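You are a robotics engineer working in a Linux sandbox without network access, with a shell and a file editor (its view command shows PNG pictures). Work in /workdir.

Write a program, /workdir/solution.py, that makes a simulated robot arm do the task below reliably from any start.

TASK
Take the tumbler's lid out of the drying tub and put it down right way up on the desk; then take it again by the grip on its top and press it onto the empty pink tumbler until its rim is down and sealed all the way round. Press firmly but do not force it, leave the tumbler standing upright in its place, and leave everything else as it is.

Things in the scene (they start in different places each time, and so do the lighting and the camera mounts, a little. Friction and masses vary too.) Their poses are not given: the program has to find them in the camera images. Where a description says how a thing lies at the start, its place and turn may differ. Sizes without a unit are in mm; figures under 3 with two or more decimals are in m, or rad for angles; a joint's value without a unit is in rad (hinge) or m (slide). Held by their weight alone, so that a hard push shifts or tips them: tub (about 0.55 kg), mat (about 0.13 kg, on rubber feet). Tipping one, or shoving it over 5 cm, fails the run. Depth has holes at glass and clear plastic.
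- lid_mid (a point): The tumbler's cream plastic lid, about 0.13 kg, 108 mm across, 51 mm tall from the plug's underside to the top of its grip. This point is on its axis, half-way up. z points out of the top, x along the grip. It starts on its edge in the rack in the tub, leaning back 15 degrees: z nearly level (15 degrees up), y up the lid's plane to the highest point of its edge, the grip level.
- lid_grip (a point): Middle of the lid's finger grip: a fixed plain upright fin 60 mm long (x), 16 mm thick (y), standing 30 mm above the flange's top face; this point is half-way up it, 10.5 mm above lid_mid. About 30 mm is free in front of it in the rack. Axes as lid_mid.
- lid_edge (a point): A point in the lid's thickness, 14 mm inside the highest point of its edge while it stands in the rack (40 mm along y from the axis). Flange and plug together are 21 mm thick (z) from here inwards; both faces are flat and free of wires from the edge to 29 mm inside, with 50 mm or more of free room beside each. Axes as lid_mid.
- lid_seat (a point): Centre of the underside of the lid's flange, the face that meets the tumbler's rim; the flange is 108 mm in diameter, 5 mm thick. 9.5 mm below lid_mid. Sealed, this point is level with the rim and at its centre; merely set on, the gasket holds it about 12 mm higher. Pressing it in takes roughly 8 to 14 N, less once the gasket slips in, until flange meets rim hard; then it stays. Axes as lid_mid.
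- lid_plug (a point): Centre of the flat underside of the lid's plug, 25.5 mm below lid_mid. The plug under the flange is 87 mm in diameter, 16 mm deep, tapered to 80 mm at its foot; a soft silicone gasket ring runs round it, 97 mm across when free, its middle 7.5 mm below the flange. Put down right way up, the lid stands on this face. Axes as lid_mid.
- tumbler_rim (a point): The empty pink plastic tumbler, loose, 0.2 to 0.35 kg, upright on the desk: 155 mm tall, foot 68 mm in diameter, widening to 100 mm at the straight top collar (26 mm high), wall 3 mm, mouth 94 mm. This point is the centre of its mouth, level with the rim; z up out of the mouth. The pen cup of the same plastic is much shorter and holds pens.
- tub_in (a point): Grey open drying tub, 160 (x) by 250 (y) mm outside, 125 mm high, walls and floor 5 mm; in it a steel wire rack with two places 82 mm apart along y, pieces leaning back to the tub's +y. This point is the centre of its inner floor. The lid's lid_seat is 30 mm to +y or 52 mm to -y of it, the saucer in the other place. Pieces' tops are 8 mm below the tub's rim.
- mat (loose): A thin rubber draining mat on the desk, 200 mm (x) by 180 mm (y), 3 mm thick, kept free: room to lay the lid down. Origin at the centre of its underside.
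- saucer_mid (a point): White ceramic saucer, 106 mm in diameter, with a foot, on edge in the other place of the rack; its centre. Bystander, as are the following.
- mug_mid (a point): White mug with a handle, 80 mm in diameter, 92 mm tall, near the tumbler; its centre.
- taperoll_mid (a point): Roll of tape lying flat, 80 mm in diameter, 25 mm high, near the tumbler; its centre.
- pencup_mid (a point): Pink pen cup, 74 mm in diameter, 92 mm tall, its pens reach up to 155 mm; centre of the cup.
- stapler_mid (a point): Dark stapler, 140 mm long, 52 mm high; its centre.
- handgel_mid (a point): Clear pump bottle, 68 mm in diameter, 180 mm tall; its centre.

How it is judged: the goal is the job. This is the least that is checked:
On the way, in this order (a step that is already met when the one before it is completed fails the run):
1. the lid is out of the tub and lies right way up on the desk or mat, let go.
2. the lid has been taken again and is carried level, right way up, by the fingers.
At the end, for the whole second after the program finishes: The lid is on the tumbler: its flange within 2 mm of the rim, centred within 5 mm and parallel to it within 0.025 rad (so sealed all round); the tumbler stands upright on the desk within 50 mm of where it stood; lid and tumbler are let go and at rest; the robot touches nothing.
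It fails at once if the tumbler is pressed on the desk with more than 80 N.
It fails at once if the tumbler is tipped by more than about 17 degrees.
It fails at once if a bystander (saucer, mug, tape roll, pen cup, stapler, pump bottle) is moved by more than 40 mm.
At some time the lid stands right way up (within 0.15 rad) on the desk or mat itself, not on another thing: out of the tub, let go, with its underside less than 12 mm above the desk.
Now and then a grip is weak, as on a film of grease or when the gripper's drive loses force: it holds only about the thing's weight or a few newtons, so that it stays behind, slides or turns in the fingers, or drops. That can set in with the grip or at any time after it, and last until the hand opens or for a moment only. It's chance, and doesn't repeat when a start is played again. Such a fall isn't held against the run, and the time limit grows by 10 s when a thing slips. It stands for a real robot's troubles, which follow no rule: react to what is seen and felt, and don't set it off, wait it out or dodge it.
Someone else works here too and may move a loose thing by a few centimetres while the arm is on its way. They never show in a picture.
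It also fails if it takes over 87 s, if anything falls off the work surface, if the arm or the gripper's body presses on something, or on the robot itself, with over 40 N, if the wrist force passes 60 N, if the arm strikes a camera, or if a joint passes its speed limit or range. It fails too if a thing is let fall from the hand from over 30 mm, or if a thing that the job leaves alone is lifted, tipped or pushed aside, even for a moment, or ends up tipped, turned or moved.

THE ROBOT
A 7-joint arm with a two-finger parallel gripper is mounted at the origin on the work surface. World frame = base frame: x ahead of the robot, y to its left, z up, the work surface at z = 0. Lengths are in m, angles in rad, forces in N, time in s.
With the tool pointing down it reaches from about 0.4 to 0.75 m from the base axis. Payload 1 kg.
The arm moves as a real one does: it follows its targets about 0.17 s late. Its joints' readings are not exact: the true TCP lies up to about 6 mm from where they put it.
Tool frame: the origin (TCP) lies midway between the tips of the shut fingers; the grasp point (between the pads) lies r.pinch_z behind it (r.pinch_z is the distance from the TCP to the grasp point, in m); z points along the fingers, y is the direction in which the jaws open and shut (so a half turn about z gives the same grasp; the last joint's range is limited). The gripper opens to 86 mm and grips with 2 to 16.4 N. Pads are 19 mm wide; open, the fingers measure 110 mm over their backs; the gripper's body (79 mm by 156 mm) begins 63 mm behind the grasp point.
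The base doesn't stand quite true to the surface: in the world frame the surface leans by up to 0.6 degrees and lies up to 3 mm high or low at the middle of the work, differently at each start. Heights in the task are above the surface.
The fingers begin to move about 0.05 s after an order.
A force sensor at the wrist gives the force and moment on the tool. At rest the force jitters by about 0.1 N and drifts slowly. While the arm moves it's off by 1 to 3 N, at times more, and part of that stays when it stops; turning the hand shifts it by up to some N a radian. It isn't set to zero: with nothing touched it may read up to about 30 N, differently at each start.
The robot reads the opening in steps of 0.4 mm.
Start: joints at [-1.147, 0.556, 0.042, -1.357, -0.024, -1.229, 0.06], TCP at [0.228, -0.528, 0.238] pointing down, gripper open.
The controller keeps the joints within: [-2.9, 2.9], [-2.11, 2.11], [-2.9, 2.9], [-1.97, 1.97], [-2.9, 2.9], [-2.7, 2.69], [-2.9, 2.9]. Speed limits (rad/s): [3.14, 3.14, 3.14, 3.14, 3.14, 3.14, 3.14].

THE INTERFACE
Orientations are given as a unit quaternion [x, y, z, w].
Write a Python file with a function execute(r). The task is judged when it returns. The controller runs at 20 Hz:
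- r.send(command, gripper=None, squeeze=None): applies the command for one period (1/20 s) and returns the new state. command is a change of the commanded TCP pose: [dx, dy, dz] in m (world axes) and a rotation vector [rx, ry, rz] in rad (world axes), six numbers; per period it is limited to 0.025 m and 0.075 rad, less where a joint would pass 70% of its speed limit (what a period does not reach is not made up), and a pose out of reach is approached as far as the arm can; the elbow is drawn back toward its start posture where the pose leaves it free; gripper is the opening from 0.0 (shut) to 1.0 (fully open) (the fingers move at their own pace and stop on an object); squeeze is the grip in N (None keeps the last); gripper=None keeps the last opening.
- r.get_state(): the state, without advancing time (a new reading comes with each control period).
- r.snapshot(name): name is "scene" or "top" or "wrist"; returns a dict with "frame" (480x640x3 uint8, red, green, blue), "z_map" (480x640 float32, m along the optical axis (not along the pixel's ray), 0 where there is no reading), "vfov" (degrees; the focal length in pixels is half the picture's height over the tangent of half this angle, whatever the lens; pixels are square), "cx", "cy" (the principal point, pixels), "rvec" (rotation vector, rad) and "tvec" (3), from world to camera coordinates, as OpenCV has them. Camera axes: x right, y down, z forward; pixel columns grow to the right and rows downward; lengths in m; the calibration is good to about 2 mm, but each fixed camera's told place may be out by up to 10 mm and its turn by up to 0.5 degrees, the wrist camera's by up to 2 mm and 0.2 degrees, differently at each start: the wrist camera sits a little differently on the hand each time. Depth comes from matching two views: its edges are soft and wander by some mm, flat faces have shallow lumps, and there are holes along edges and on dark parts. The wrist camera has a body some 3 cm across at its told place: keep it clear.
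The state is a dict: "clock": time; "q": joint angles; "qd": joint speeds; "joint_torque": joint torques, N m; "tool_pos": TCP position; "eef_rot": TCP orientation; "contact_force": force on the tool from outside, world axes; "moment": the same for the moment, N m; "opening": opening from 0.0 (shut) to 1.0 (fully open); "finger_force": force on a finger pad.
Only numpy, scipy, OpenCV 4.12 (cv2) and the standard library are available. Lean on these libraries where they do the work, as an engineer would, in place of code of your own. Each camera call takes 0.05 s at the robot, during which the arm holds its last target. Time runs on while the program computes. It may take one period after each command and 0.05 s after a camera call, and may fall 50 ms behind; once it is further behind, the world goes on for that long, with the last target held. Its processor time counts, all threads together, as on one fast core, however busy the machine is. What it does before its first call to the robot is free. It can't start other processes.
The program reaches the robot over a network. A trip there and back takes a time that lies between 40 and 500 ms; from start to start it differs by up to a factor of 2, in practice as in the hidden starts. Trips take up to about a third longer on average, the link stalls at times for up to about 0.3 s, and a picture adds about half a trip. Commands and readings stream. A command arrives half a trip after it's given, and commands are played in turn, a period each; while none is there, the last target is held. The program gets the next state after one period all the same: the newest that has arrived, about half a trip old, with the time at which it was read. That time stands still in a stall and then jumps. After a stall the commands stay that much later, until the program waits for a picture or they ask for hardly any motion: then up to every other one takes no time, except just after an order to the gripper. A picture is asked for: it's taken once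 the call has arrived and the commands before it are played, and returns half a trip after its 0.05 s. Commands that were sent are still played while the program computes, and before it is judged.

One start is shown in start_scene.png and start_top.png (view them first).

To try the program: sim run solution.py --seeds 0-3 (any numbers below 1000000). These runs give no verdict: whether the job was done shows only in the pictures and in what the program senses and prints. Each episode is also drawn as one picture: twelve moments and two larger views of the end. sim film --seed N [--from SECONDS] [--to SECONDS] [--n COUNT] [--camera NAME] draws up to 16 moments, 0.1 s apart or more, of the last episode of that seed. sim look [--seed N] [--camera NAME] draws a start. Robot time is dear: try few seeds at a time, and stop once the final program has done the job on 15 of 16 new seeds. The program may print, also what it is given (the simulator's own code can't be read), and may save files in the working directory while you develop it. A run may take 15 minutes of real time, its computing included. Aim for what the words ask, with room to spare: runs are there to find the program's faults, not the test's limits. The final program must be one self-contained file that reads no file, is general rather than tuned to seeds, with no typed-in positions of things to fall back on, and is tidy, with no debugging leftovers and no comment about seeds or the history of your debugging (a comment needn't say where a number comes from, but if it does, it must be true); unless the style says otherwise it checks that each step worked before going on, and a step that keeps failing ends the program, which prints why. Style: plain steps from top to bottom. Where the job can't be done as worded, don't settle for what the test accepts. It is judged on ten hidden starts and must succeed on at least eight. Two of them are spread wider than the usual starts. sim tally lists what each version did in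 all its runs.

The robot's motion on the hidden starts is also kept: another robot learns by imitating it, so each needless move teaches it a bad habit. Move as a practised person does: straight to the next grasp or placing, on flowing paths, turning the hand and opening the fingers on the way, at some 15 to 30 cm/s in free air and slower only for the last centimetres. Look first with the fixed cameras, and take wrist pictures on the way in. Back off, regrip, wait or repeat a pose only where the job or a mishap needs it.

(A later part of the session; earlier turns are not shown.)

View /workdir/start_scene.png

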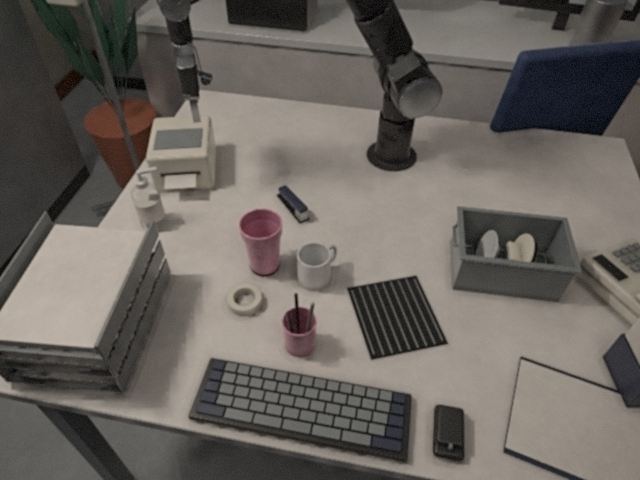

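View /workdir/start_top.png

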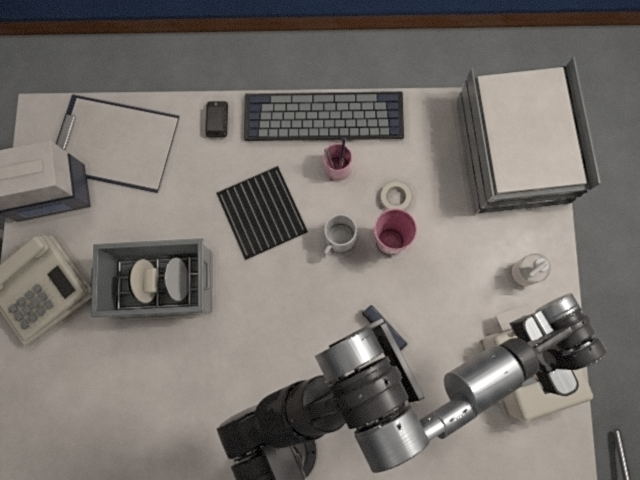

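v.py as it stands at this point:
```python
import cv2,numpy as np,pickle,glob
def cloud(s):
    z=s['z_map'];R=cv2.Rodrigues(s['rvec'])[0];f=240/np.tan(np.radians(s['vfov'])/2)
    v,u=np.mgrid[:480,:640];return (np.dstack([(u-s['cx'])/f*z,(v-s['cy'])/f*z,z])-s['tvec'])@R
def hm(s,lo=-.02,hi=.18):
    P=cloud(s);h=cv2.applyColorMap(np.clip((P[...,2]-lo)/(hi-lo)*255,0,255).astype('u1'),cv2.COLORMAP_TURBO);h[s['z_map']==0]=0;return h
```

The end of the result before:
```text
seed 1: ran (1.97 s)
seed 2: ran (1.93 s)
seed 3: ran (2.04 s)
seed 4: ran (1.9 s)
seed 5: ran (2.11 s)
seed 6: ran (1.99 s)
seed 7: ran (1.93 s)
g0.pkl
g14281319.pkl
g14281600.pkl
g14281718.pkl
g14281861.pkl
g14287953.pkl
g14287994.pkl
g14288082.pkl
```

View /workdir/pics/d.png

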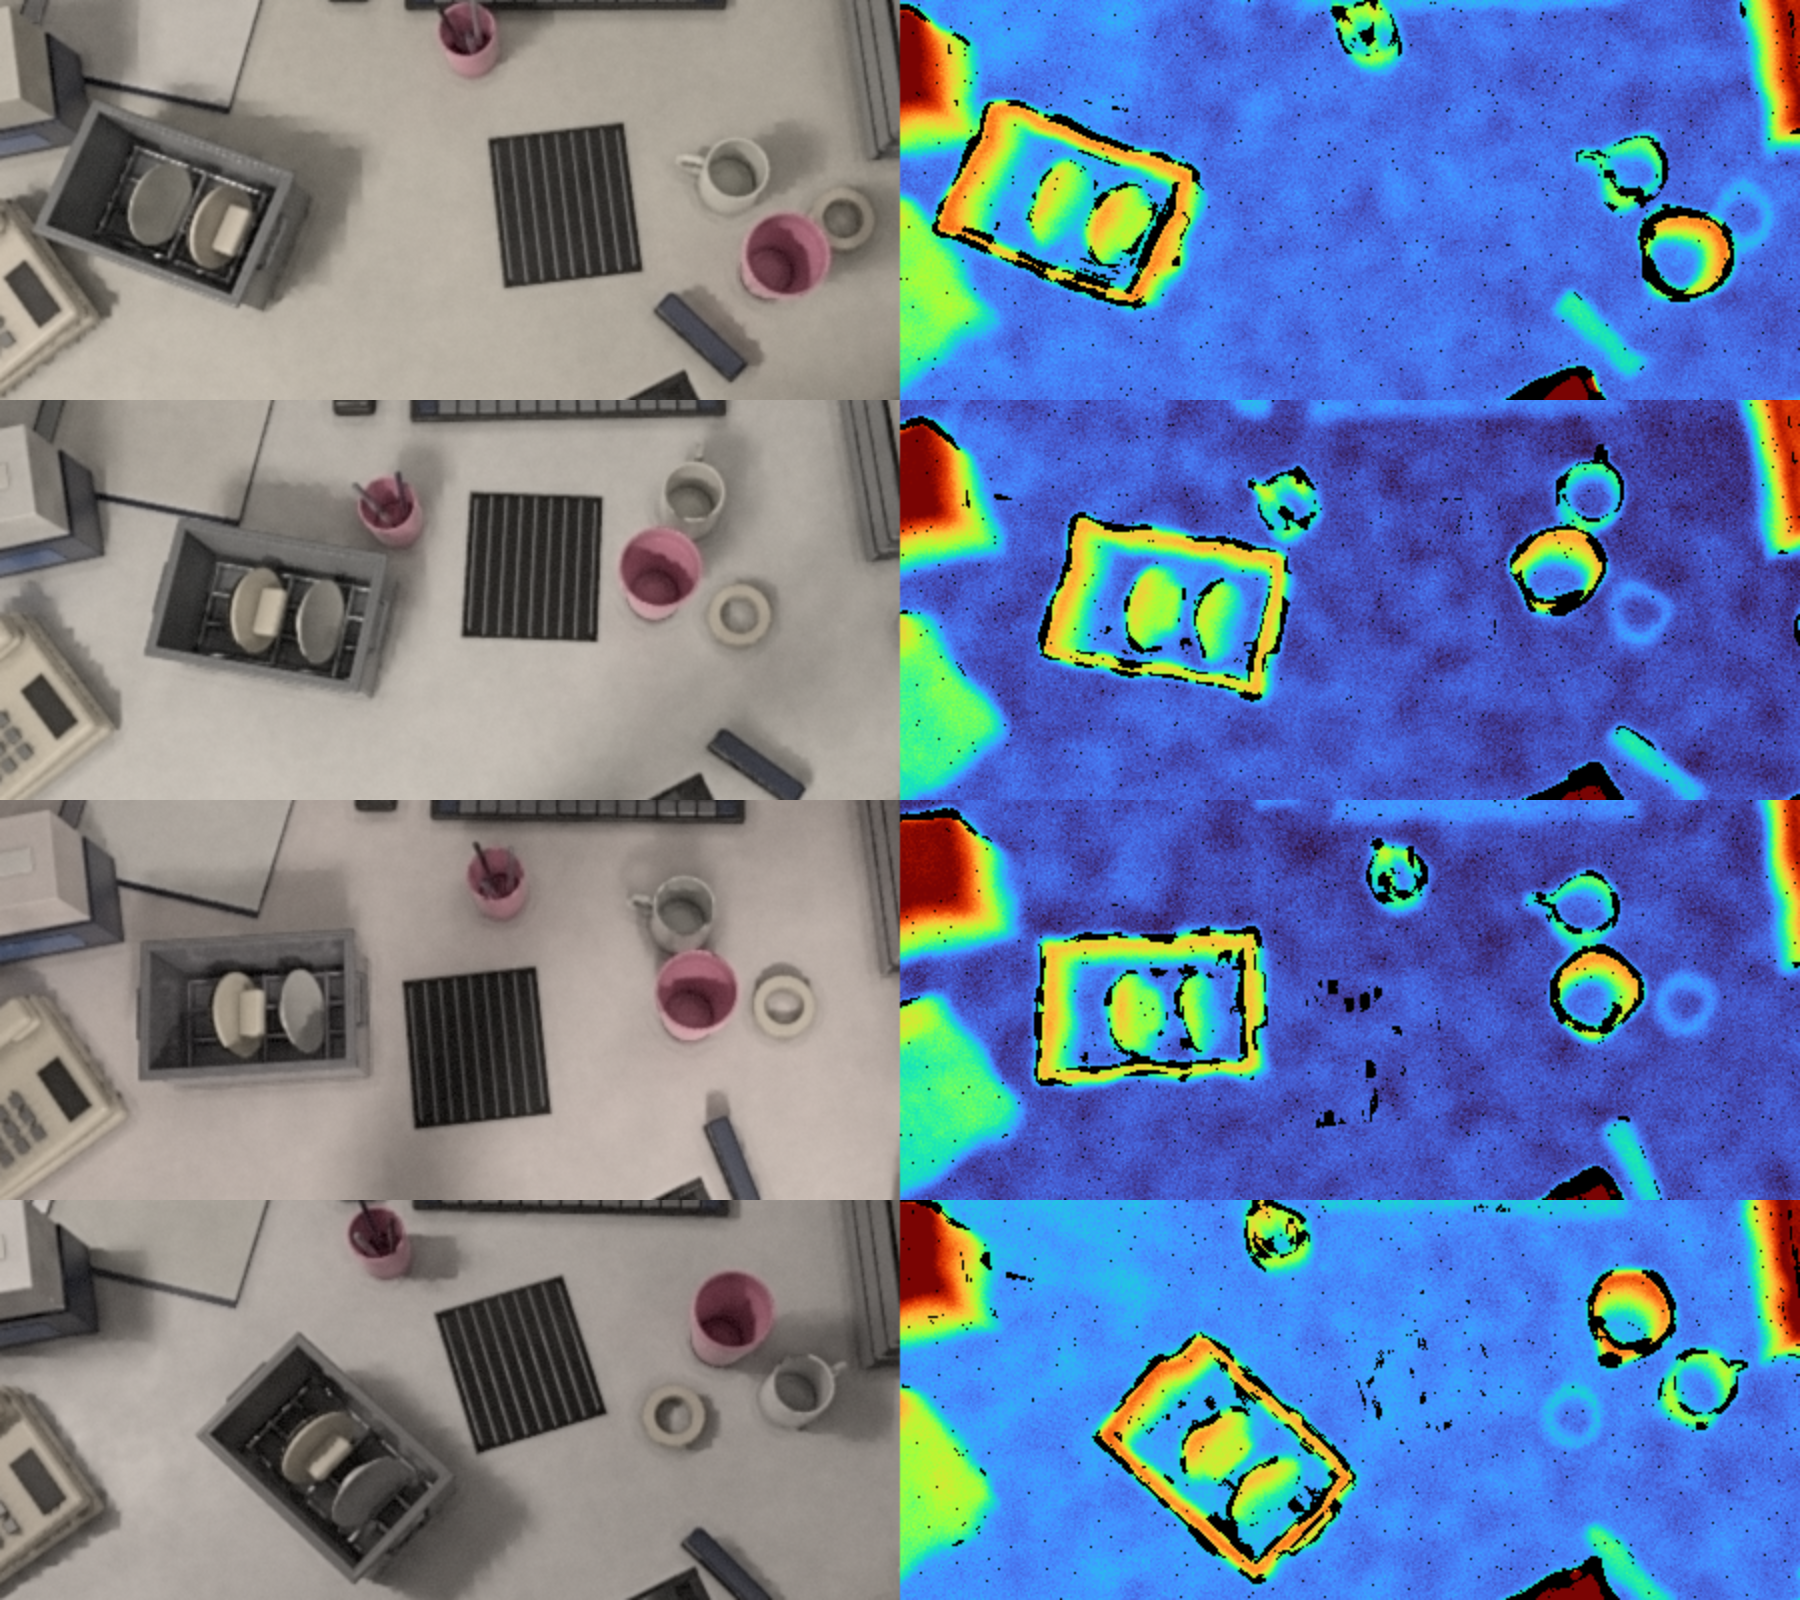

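```bash
cd /workdir; cat > per.py <<'E'
import cv2, numpy as np
from scipy.optimize import least_squares
from scipy.spatial.transform import Rotation as Rot
UP=np.array([0,0,1.])
class View:
    def __init__(self, shot, step=1):
        z = shot["z_map"][::step, ::step]
        self.R = Rot.from_rotvec(shot["rvec"]).as_matrix()
        self.eye = -self.R.T @ shot["tvec"]
        f = 240 / np.tan(np.radians(shot["vfov"]) / 2)
        v, u = np.mgrid[0:480:step, 0:640:step].astype(np.float32)
        rays = np.dstack([(u - shot["cx"]) / f, (v - shot["cy"]) / f, np.ones_like(u)])
        self.rays = rays @ self.R.astype(np.float32)
        self.xyz = self.rays * z[..., None] + self.eye.astype(np.float32)
        self.ok = z > 0
        self.rgb = cv2.blur(shot["frame"], (3, 3))[::step, ::step].astype(np.float32) + 1
    def level(self):
        p=self.xyz[::6,::6][self.ok[::6,::6]]
        p=p[(np.hypot(p[:,0],p[:,1])<.8)&(p[:,0]>0)]
        c=np.zeros(3);A=np.c_[p[:,:2],np.ones(len(p))]
        for tol in (.04,.015,.008,.006):
            m=abs(A@c-p[:,2])<tol;c=np.linalg.lstsq(A[m],p[m,2],rcond=None)[0]
        self.h=self.xyz[...,2]-self.xyz[...,:2]@c[:2]-c[2]
        return c
CELL=.005;ORG=np.array([-.1,-.8]);SH=(220,320)
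def cells(xy):
    ij=np.round((xy-ORG)/CELL).astype(int);m=((ij>=0)&(ij<SH)).all(1);return ij[m],m
def find_tub(v):
    ij,m=cells(v.xyz[v.ok][:,:2]);H=np.full(SH,-1,'f4');np.maximum.at(H,tuple(ij.T),v.h[v.ok][m].astype('f4'))
    rim=((H>.10)&(H<.145)).astype('f4')
    g=np.mgrid[-35:36,-35:36].transpose(1,2,0)*CELL;best=(-1e9,)
    for yaw in np.radians(np.arange(-90,90,5)):
        l=abs(g@Rot.from_euler('z',yaw).as_matrix()[:2,:2]);d=np.maximum(l[...,0]-.0775,l[...,1]-.1225)
        k=((abs(d)<.008)-.7*(abs(abs(d)-.022)<.005)).astype('f4')
        sc=cv2.filter2D(rim,-1,k,borderType=cv2.BORDER_CONSTANT);i=np.unravel_index(sc.argmax(),SH)
        if sc[i]>best[0]:best=(sc[i],ORG+CELL*np.array(i),yaw)
    sc,c,yaw=best
    p=v.xyz[v.ok&(v.h>.11)&(v.h<.14)][:,:2]
    def res(x,p):
        l=abs((p-x[:2])@Rot.from_euler('z',x[2]).as_matrix()[:2,:2]);return np.maximum(l[:,0]-.0775,l[:,1]-.1225)
    x=np.r_[c,yaw];p=p[abs(res(x,p))<.015];x=least_squares(res,x,args=(p,),loss='soft_l1',f_scale=.004).x
    return sc,x
def find_lid(v,x):
    R=Rot.from_euler('z',x[2]).as_matrix()[:2,:2];l=(v.xyz[...,:2]-x[:2])@R
    m=v.ok&(abs(l[...,0])<.055)&(abs(l[...,1])<.1)&(v.h>.05)&(v.h<.125)
    y,h,rgb=l[m][:,1],v.h[m],v.rgb[m]
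    yel=np.log(rgb[:,0]/rgb[:,2]);out=[]
    b=rgb.sum(1)>.6*np.percentile(rgb.sum(1),90)
    for s in (1,-1):
        for seat in(.03,-.052):
            d=s*y-seat-(h-.065)*.268;k=b&(d>-.035)&(d<.01)
            out.append((s,seat,k.sum(),round(np.median(yel[k]),3) if k.any() else 0,round(np.corrcoef(s*y[k],h[k])[0,1],2),np.round(np.median(d[k]),3)))
    return out
if __name__=='__main__':
  import glob,pickle,time
  for f in sorted(glob.glob('data/g*')):
    s=pickle.load(open(f,'rb'))['top'];t=time.time();v=View(s);c=v.level();sc,x=find_tub(v);print(f,c.round(4),sc,x[:2].round(3),np.degrees(x[2]).round(1),time.time()-t)
    for o in find_lid(v,x):print('   ',*o)
    r,g,b=v.rgb.transpose(2,0,1);pink=(r>1.3*g)&(b>1.03*g)&v.ok
    p=v.xyz[pink&(v.h>.125)&(v.h<.17)];print('  pink',len(p),np.median(p,0))
E
python3 per.py
```

```text
data/g0.pkl [-0.0009  0.0064  0.0079] 340.4 [0.526 0.373] -21.3 0.27411627769470215
    1 0.03 186 0.119 0.68 -0.002
    1 -0.052 558 0.177 0.67 -0.007
    -1 0.03 217 0.185 0.69 0.002
    -1 -0.052 89 0.113 0.88 -0.002
  pink 46 [ 0.47096784 -0.40180293  0.13184981]
data/g14281319.pkl [-0.0102  0.0073  0.0025] 346.3 [0.52  0.285] -11.5 0.2857944965362549
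    1 0.03 701 0.178 0.58 -0.007
    1 -0.052 254 0.105 0.78 -0.003
    -1 0.03 143 0.102 0.76 -0.001
    -1 -0.052 177 0.156 0.4 0.004
  pink 32 [ 0.59045309 -0.21009246  0.12177094]
data/g14281600.pkl [-0.0079 -0.001   0.001 ] 414.6 [0.511 0.308] 2.3 0.2838296890258789
    1 0.03 642 0.187 0.73 -0.008
    1 -0.052 269 0.095 0.68 0.004
    -1 0.03 188 0.094 0.78 0.002
    -1 -0.052 206 0.171 0.54 0.003
  pink 47 [ 0.56747045 -0.2454401   0.12382385]
data/g14281718.pkl [0.0064 0.0085 0.0113] 311.3 [0.453 0.19 ] -41.2 0.22421908378601074
    1 0.03 483 0.172 0.77 -0.008
    1 -0.052 52 0.07 0.18 0.005
    -1 0.03 161 0.091 0.79 -0.005
    -1 -0.052 142 0.159 0.5 0.005
  pink 74 [ 0.67634672 -0.30606624  0.14059812]
data/g14281861.pkl [ 0.0085 -0.0022 -0.0022] 304.3 [0.471 0.267] -11.2 0.2176494598388672
    1 0.03 508 0.181 0.71 -0.006
    1 -0.052 18 0.111 0.8 0.003
    -1 0.03 95 0.117 0.5 -0.004
    -1 -0.052 208 0.169 0.76 0.003
  pink 23 [ 0.64011151 -0.27029231  0.13014991]
data/g14287953.pkl [ 0.0121  0.0072 -0.0057] 397.5 [0.549 0.32 ] 8.0 0.2117609977722168
    1 0.03 354 0.105 0.78 0.002
    1 -0.052 612 0.163 0.65 -0.005
    -1 0.03 164 0.155 0.25 0.004
    -1 -0.052 124 0.108 0.66 0.005
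  pink 71 [ 0.70847668 -0.2470335   0.12899542]
data/g14287994.pkl [ 0.0007  0.0082 -0.0033] 345.3 [0.494 0.199] 4.8 0.22083306312561035
    1 0.03 431 0.148 0.82 -0.008
    1 -0.052 46 0.067 0.28 0.005
    -1 0.03 119 0.085 0.58 0.002
    -1 -0.052 125 0.146 0.16 0.005
  pink 25 [ 0.56457233 -0.33614385  0.12109119]
data/g14288082.pkl [-0.0049 -0.0047  0.0062] 385.6 [0.481 0.322] 18.0 0.22853493690490723
    1 0.03 672 0.18 0.69 -0.009
    1 -0.052 217 0.111 0.54 -0.006
    -1 0.03 126 0.155 -0.16 -0.028
    -1 -0.052 150 0.163 0.42 0.005
  pink 22 [ 0.49206998 -0.34346422  0.13243764]
```

```bash
cd /workdir; cat > ex1.py <<'E'
import numpy as np, pickle
from scipy.spatial.transform import Rotation as Rot
def hand(az,tilt=0):
    # camera side toward azimuth az; tilt>0 swings the fingers toward the camera side
    a=np.radians(az);x=np.array([np.cos(a),np.sin(a),0]);z=np.array([0,0,-1.])
    return Rot.from_matrix(np.c_[x,np.cross(z,x),z])*Rot.from_euler('y',tilt,degrees=True)
def execute(r):
    s=r.get_state();P=[s['tool_pos'].copy(),Rot.from_quat(s['eef_rot'])];log=[];pics=[]
    def go(p,R,T,g=None,hold=10):
        p=np.array(p);p0,R0=P;w=(R*R0.inv()).as_rotvec();n=int(T*20);last=0
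        for i in range(1,n+hold+1):
            u=min(i/n,1);u=u*u*(3-2*u);s=r.send(np.r_[(p-p0)*(u-last),w*(u-last)],g);last=u
            log.append((s,p0+(p-p0)*u,(Rot.from_rotvec(w*u)*R0).as_quat()))
        P[:]=p,R
        print(s['clock'],'err',((s['tool_pos']-p)*1e3).round(1),(Rot.from_quat(s['eef_rot'])*R.inv()).as_rotvec().round(3),s['q'].round(2),s['contact_force'].round(1))
    def snap(*ns):
        for n in ns:pics.append((n,r.snapshot(n),r.get_state()))
    go([.45,-.3,.30],hand(-80),1.6,hold=0)
    go([.5,.306,.24],hand(-111),2.8);snap('wrist')
    go([.5,.306,.16],hand(-111),.8);snap('wrist','scene')
    go([.5,.306,.24],hand(-111),.8)
    go([.45,.25,.24],hand(-150),1.2);snap('wrist')
    go([.55,.0,.24],hand(-90,40),2.2)
    go([.55,-.06,.16],hand(-70,70),1.5);snap('wrist','scene','top')
    go([.55,-.06,.14],hand(-30,60),1.5);snap('scene')
    go([.55,-.06,.14],hand(0,45),1.5,g=.3)
    go([.55,-.06,.14],hand(0,0),1.5,g=0);snap('wrist')
    go([.5,-.33,.27],hand(-60,0),2,g=1);snap('wrist')
    pickle.dump((log,pics),open('data/ex1.pkl','wb'))
E
sim run ex1.py --seeds 0-0; python3 -c "
from v import *
log,pics=pickle.load(open('data/ex1.pkl','rb'))
a=[s['frame'][...,::-1] for n,s,_ in pics]+[hm(pics[0][1]),hm(pics[1][1])]
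cv2.imwrite('pics/d.png',np.vstack([np.hstack(a[i*3:i*3+3]) for i in range(4)]))"; ls pics
```

View /workdir/pics/d.png

```text
seed 0: ran (27.47 s)
  peaks (forces smoothed over 0.04 s; joint_speed as a share of its limit): {'wrist_N': 2.06, 'joint_speed': 0.7}
  printed:
    1.4833 err [-36.7 -37.4  -8.4] [-0.004  0.002  0.033] [-0.66  0.43  0.04 -1.4  -0.02 -1.31  0.74] [  6.9  12.6 -19.9]
    4.7833 err [-0.1 -4.1  3. ] [-0.007  0.006  0.001] [ 0.52  0.56  0.11 -1.33 -0.07 -1.26  2.57] [  6.8  11.5 -20.6]
    6.475 err [ 0.7 -3.6  3.9] [-0.007  0.004 -0.001] [ 0.54  0.64  0.07 -1.43 -0.05 -1.08  2.56] [  6.9  12.  -20. ]
    8.4417 err [-0.  -3.9  1.9] [-0.009  0.006 -0.   ] [ 0.54  0.57  0.07 -1.31 -0.05 -1.27  2.56] [  6.6  11.6 -20.3]
    10.125 err [ 0.6 -3.4  5.1] [0.003 0.007 0.003] [ 0.88  0.62 -0.57 -1.4   0.35 -1.23  2.89] [  7.4  11.4 -20.5]
    13.2 err [ 0.5 -3.2  1.4] [-0.009  0.003 -0.003] [ 0.58  0.77 -0.38 -1.39 -0.43 -1.27  2.03] [  6.7  11.9 -20.6]
    15.1833 err [ 1.4 -2.4  2.7] [-0.003 -0.003 -0.001] [ 0.85  1.11 -0.66 -1.82 -0.98 -0.78  2.56] [  6.3  11.6 -21. ]
    18.1833 err [-12.  -11.8   0.4] [-0.061  0.003 -0.28 ] [ 1.02  1.37 -1.07 -1.97  0.68  0.07  0.8 ] [  6.2  11.4 -21.2]
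    20.575 err [32.7  7.1 11.5] [-0.141 -0.011 -0.323] [ 0.51  0.68 -0.5  -1.97  0.91  0.21 -0.47] [  6.   11.6 -21.1]
    22.575 err [31.2  7.6  8.2] [-0.327 -0.007 -0.126] [ 0.48  0.99 -0.78 -1.28  0.34 -1.07 -0.06] [  5.1  12.  -20.5]
    25.5667 err [33.1  9.3 12.1] [-0.173  0.273 -0.12 ] [-0.25  0.91 -0.4  -0.76  0.04 -1.68  0.63] [  6.2  11.8 -20.8]
seed 0 drawn, picture: /workdir/pics/film_9_0.png
1 run
d.png
film_9_0.png
look_1.png
look_2.png
look_3.png
look_4.png
look_5.png
look_6.png
look_7.png
look_8.png
look_9.png
m.png
```

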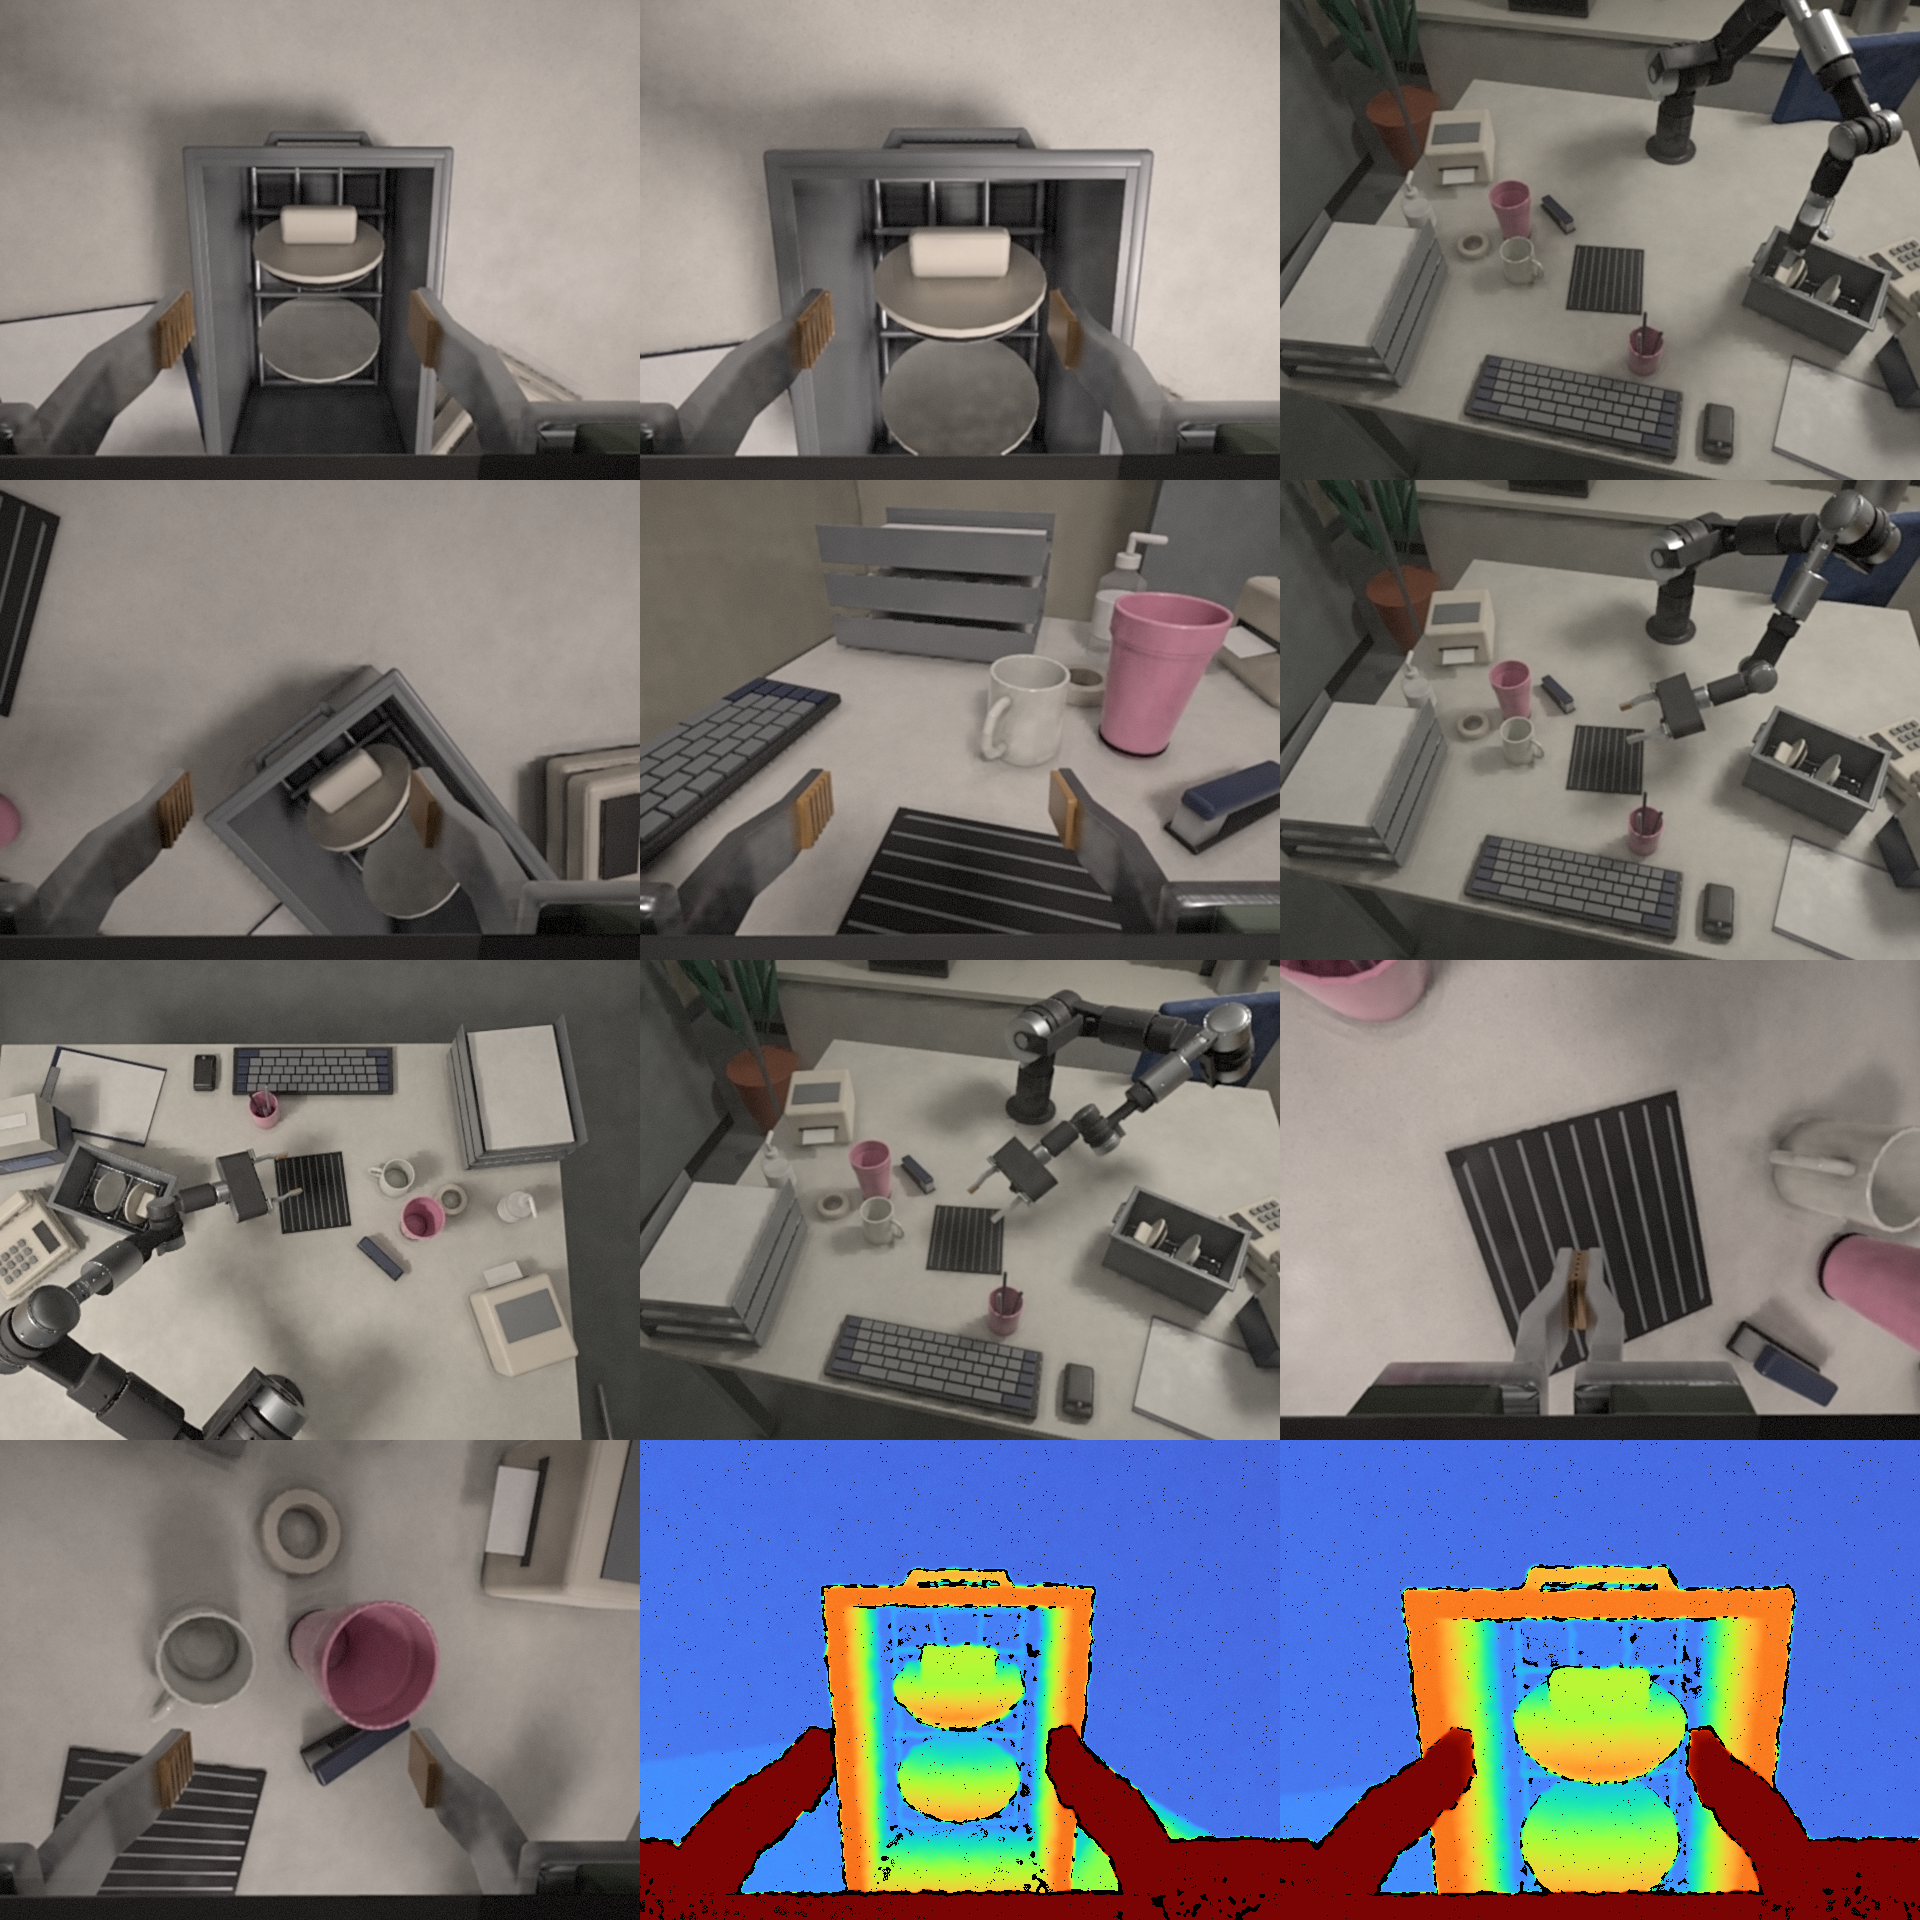

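```bash
cd /workdir; cat > kin.py <<'E'
from v import *
from scipy.optimize import least_squares
from scipy.spatial.transform import Rotation as Rot
log,pics=pickle.load(open('data/ex1.pkl','rb'))
Q=np.array([s['q'] for s,_,_ in log]);P=np.array([s['tool_pos'] for s,_,_ in log]);R=Rot.from_quat([s['eef_rot'] for s,_,_ in log])
import itertools
def fk(Q,sg,off):
    A=Rot.identity(len(Q));p=np.zeros((len(Q),3));p+=off[0]
    for i in range(7):
        A=A*Rot.from_rotvec(np.outer(Q[:,i]*sg[i],[0,0,1] if i%2==0 else [0,1,0]));p=p+A.apply(off[i+1])
    return p,A
b=[]
for sg in itertools.product([1,-1],repeat=7):
    _,A=fk(Q[::10],sg,np.zeros((8,3)));D=A.inv()*R[::10];b.append(((D*D[0].inv()).magnitude().max(),sg,D[0].as_rotvec()))
b.sort(key=lambda x:x[0]);print(b[:3]);sg=b[0][1]
f=lambda x:np.r_[(fk(Q,sg,x.reshape(8,3))[0]-P).ravel(),x*1e-4]
o=least_squares(f,np.zeros(24));print(o.x.reshape(8,3).round(4),abs(o.fun).max())
# tracking
T=np.array([s['clock'] for s,_,_ in log]);C=np.array([c for _,c,_ in log])
for i in list(range(75,100))+list(range(100,126)):print(i,T[i].round(2),(C[i]*1e3).round(1),(P[i]*1e3).round(1),log[i][0]['contact_force'].round(1))
for k in (0,9):
  n,s,st=pics[k];X=cloud(s);Rt=Rot.from_quat(st['eef_rot']).as_matrix();L=(X-st['tool_pos'])@Rt;m=(s['z_map']>0)&(s['z_map']<.165)
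  L=L[m]*1e3
  for z in range(0,-110,-8):
    k=(abs(L[:,2]-z)<4)&(L[:,1]>0)
    if k.sum()>10:print(z,'x',np.percentile(L[k,0],[2,50,98]).round(1),'y',np.percentile(L[k,1],[2,98]).round(1))
for n,s,st in pics:
  if n=='wrist':
    Rc=cv2.Rodrigues(s['rvec'])[0];Rt=Rot.from_quat(st['eef_rot']).as_matrix();print(Rt.T@(-Rc.T@s['tvec']-st['tool_pos']))
E
python3 kin.py
```

```text
[(np.float64(6.530906692783621e-16), (1, 1, 1, -1, 1, -1, 1), array([3.50830523e-16, 1.63493836e-17, 3.14159265e+00])), (np.float64(1.183878541341761), (1, 1, 1, 1, -1, -1, -1), array([-3.05460144,  0.01295588, -0.63512147])), (np.float64(1.5573209176591623), (1, -1, -1, 1, 1, 1, 1), array([ 0.02546139, -0.06391317,  3.06681473]))]
[[ 0.      0.      0.1411]
 [ 0.      0.0471  0.1411]
 [-0.      0.0471  0.2266]
 [ 0.     -0.0363  0.2266]
 [-0.     -0.0363  0.1759]
 [ 0.     -0.023   0.1759]
 [-0.     -0.0229  0.1546]
 [-0.     -0.      0.1546]] 2.2656499971776492e-05
75 3.68 [494.1 234.4 247.1] [484.  118.5 262. ] [  6.9  11.5 -20.1]
76 3.73 [495. 245. 246.] [485.6 133.4 260.5] [  7.   11.8 -20.2]
77 3.82 [495.8 254.9 245.1] [487.5 157.2 258.1] [  8.2  11.8 -20.5]
78 3.87 [496.5 264.1 244.2] [488.6 170.9 256.6] [  7.7  12.2 -20.8]
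79 3.91 [497.2 272.4 243.3] [489.5 182.1 255.5] [  7.7  12.  -21. ]
80 3.96 [497.9 280.  242.6] [490.5 194.9 254.1] [  6.6  12.6 -20.7]
81 4.02 [498.4 286.6 241.9] [491.6 209.2 252.6] [  6.5  12.9 -19.8]
82 4.07 [498.9 292.4 241.3] [492.5 220.9 251.3] [  7.   11.3 -19.1]
83 4.11 [499.3 297.2 240.9] [493.2 230.1 250.4] [  7.6  11.5 -19.9]
84 4.16 [499.6 301.  240.5] [494.  240.5 249.2] [  7.1  10.1 -20.8]
85 4.21 [499.8 303.7 240.2] [494.7 250.3 248.2] [  7.8  11.6 -19.9]
86 4.27 [500.  305.4 240.1] [495.5 260.7 247. ] [  7.3  11.1 -20. ]
87 4.29 [500. 306. 240.] [495.8 264.9 246.5] [  6.7  12.  -20.3]
88 4.34 [500. 306. 240.] [496.4 272.5 245.7] [  6.5  11.5 -21. ]
89 4.42 [500. 306. 240.] [497.  282.4 244.6] [  6.2  12.3 -20.4]
90 4.47 [500. 306. 240.] [497.5 287.8 244. ] [  6.9  12.5 -21. ]
91 4.51 [500. 306. 240.] [498.1 291.8 243.7] [  7.2  11.9 -20.6]
92 4.57 [500. 306. 240.] [498.8 296.  243.3] [  7.4  12.2 -20.7]
93 4.62 [500. 306. 240.] [499.2 298.4 243. ] [  6.8  11.7 -20.4]
94 4.67 [500. 306. 240.] [499.5 300.  242.9] [  6.8  11.3 -20.7]
95 4.72 [500. 306. 240.] [499.7 300.9 242.9] [  6.8  11.6 -20.3]
96 4.76 [500. 306. 240.] [499.8 301.6 242.9] [  6.9  11.5 -20.4]
97 4.78 [500. 306. 240.] [499.9 301.9 243. ] [  6.8  11.5 -20.6]
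98 5.22 [500.  306.  239.1] [500.5 302.3 243. ] [  6.9  11.4 -20.2]
99 5.25 [500.  306.  236.6] [500.4 302.4 243. ] [  6.7  11.3 -20.3]
100 5.3 [500.  306.  232.6] [500.4 302.4 243. ] [  7.   11.6 -20.4]
101 5.38 [500.  306.  227.5] [500.4 302.3 243. ] [  7.   11.7 -20.2]
102 5.43 [500.  306.  221.4] [500.4 302.2 243. ] [  6.9  11.7 -20.4]
103 5.48 [500.  306.  214.7] [500.4 302.2 243. ] [  6.8  11.6 -20.2]
104 5.53 [500.  306.  207.5] [500.3 302.2 242.7] [  6.9  11.5 -20.3]
105 5.58 [500. 306. 200.] [500.9 302.5 242.1] [  6.3  11.4 -20. ]
106 5.63 [500.  306.  192.5] [502.7 303.6 240.9] [  6.8  12.3 -19.6]
107 5.68 [500.  306.  185.3] [503.1 303.8 238.5] [  7.8  11.8 -18.9]
108 5.73 [500.  306.  178.6] [502.4 303.4 232.5] [  7.7  11.2 -18.7]
109 5.78 [500.  306.  172.5] [501.8 303.2 226. ] [  7.3  10.8 -19.5]
110 5.83 [500.  306.  167.4] [501.3 303.  219.1] [  7.3  11.2 -20.4]
111 5.88 [500.  306.  163.4] [501.1 302.8 212.1] [  7.1  10.8 -19.3]
112 5.92 [500.  306.  160.9] [501.  302.8 206.1] [  7.6  11.6 -19.1]
113 5.97 [500. 306. 160.] [501.  302.8 200.2] [  7.9  11.6 -19.1]
114 6.02 [500. 306. 160.] [500.9 302.8 193.1] [  6.9  12.  -19.9]
115 6.08 [500. 306. 160.] [500.8 302.7 184.1] [  7.   12.5 -20.7]
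116 6.13 [500. 306. 160.] [500.6 302.7 178.1] [  6.4  11.5 -20.5]
117 6.18 [500. 306. 160.] [500.5 302.5 173.7] [  6.6  11.5 -19.7]
118 6.22 [500. 306. 160.] [500.2 302.4 169.5] [  6.5  10.9 -20.6]
119 6.25 [500. 306. 160.] [500.2 302.3 168. ] [  6.5  11.5 -20.7]
120 6.3 [500. 306. 160.] [500.2 302.3 165.8] [  6.5  11.4 -20.6]
121 6.38 [500. 306. 160.] [500.5 302.4 164.5] [  7.3  11.9 -20.5]
122 6.42 [500. 306. 160.] [500.7 302.4 164.2] [  6.9  11.9 -20.4]
123 6.48 [500. 306. 160.] [500.7 302.4 163.9] [  6.9  12.  -20. ]
124 7.18 [500.  306.  160.9] [500.3 302.2 163. ] [  6.7  12.  -20.2]
125 7.23 [500.  306.  163.4] [500.3 302.2 162.9] [  6.9  12.  -20.2]
0 x [-28.8   1.1   7.4] y [44.3 66.6]
-8 x [-21.8   4.9   8.3] y [43.6 67. ]
-16 x [-17.1   4.2   8.3] y [43.7 66.2]
-24 x [-20.6   4.1   8.2] y [43.4 63.5]
-32 x [-15.    1.4   8.3] y [44.  58.7]
-40 x [-14.8   1.7   8.5] y [47.  59.6]
-48 x [-11.    2.3   8.7] y [48.9 59.1]
-56 x [-11.4   5.3   8.7] y [49.5 59.7]
-64 x [-8.7  6.1  8.8] y [48.3 56.9]
-72 x [-4.9  6.4 11.5] y [35.1 69.5]
-80 x [ 1.9 14.1 17.8] y [25.3 67.4]
-88 x [ 9.8 16.8 18.1] y [25.5 64.2]
-96 x [16.  19.4 20.5] y [ 1.2 57.6]
-104 x [18.9 19.9 20.9] y [ 1.  52.3]
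0 x [-18.9   1.7   8.3] y [42.3 65.3]
-8 x [-22.1   4.3   9.2] y [41.5 60.2]
-16 x [-27.7   4.8   9.1] y [41.5 65. ]
-24 x [-16.1   4.3   9. ] y [41.4 56.1]
-32 x [-13.    2.2   9.1] y [42.1 57.6]
-40 x [-11.8   2.5   9.3] y [45.1 55.8]
-48 x [-10.8   3.4   9.5] y [46.6 56.7]
-56 x [-11.    6.6   9.5] y [47.2 56.7]
-64 x [-7.3  7.1  9.8] y [46.3 54.2]
-72 x [-3.3  7.5 12.6] y [44.3 65.1]
-80 x [ 3.7 16.8 18.6] y [34.  64.8]
-88 x [11.5 17.5 18.8] y [21. 62.]
-96 x [17.4 20.3 21.3] y [ 1.5 54.8]
-104 x [19.8 20.7 21.7] y [ 1.  49.8]
[ 0.06504658  0.00912225 -0.14544209]
[ 0.06560528  0.00857094 -0.14568888]
[ 0.06576995  0.0084815  -0.14575637]
[ 0.06577515  0.00846562 -0.14554207]
[ 0.06631151  0.00774211 -0.14616203]
[ 0.06578604  0.00711033 -0.14486902]
```

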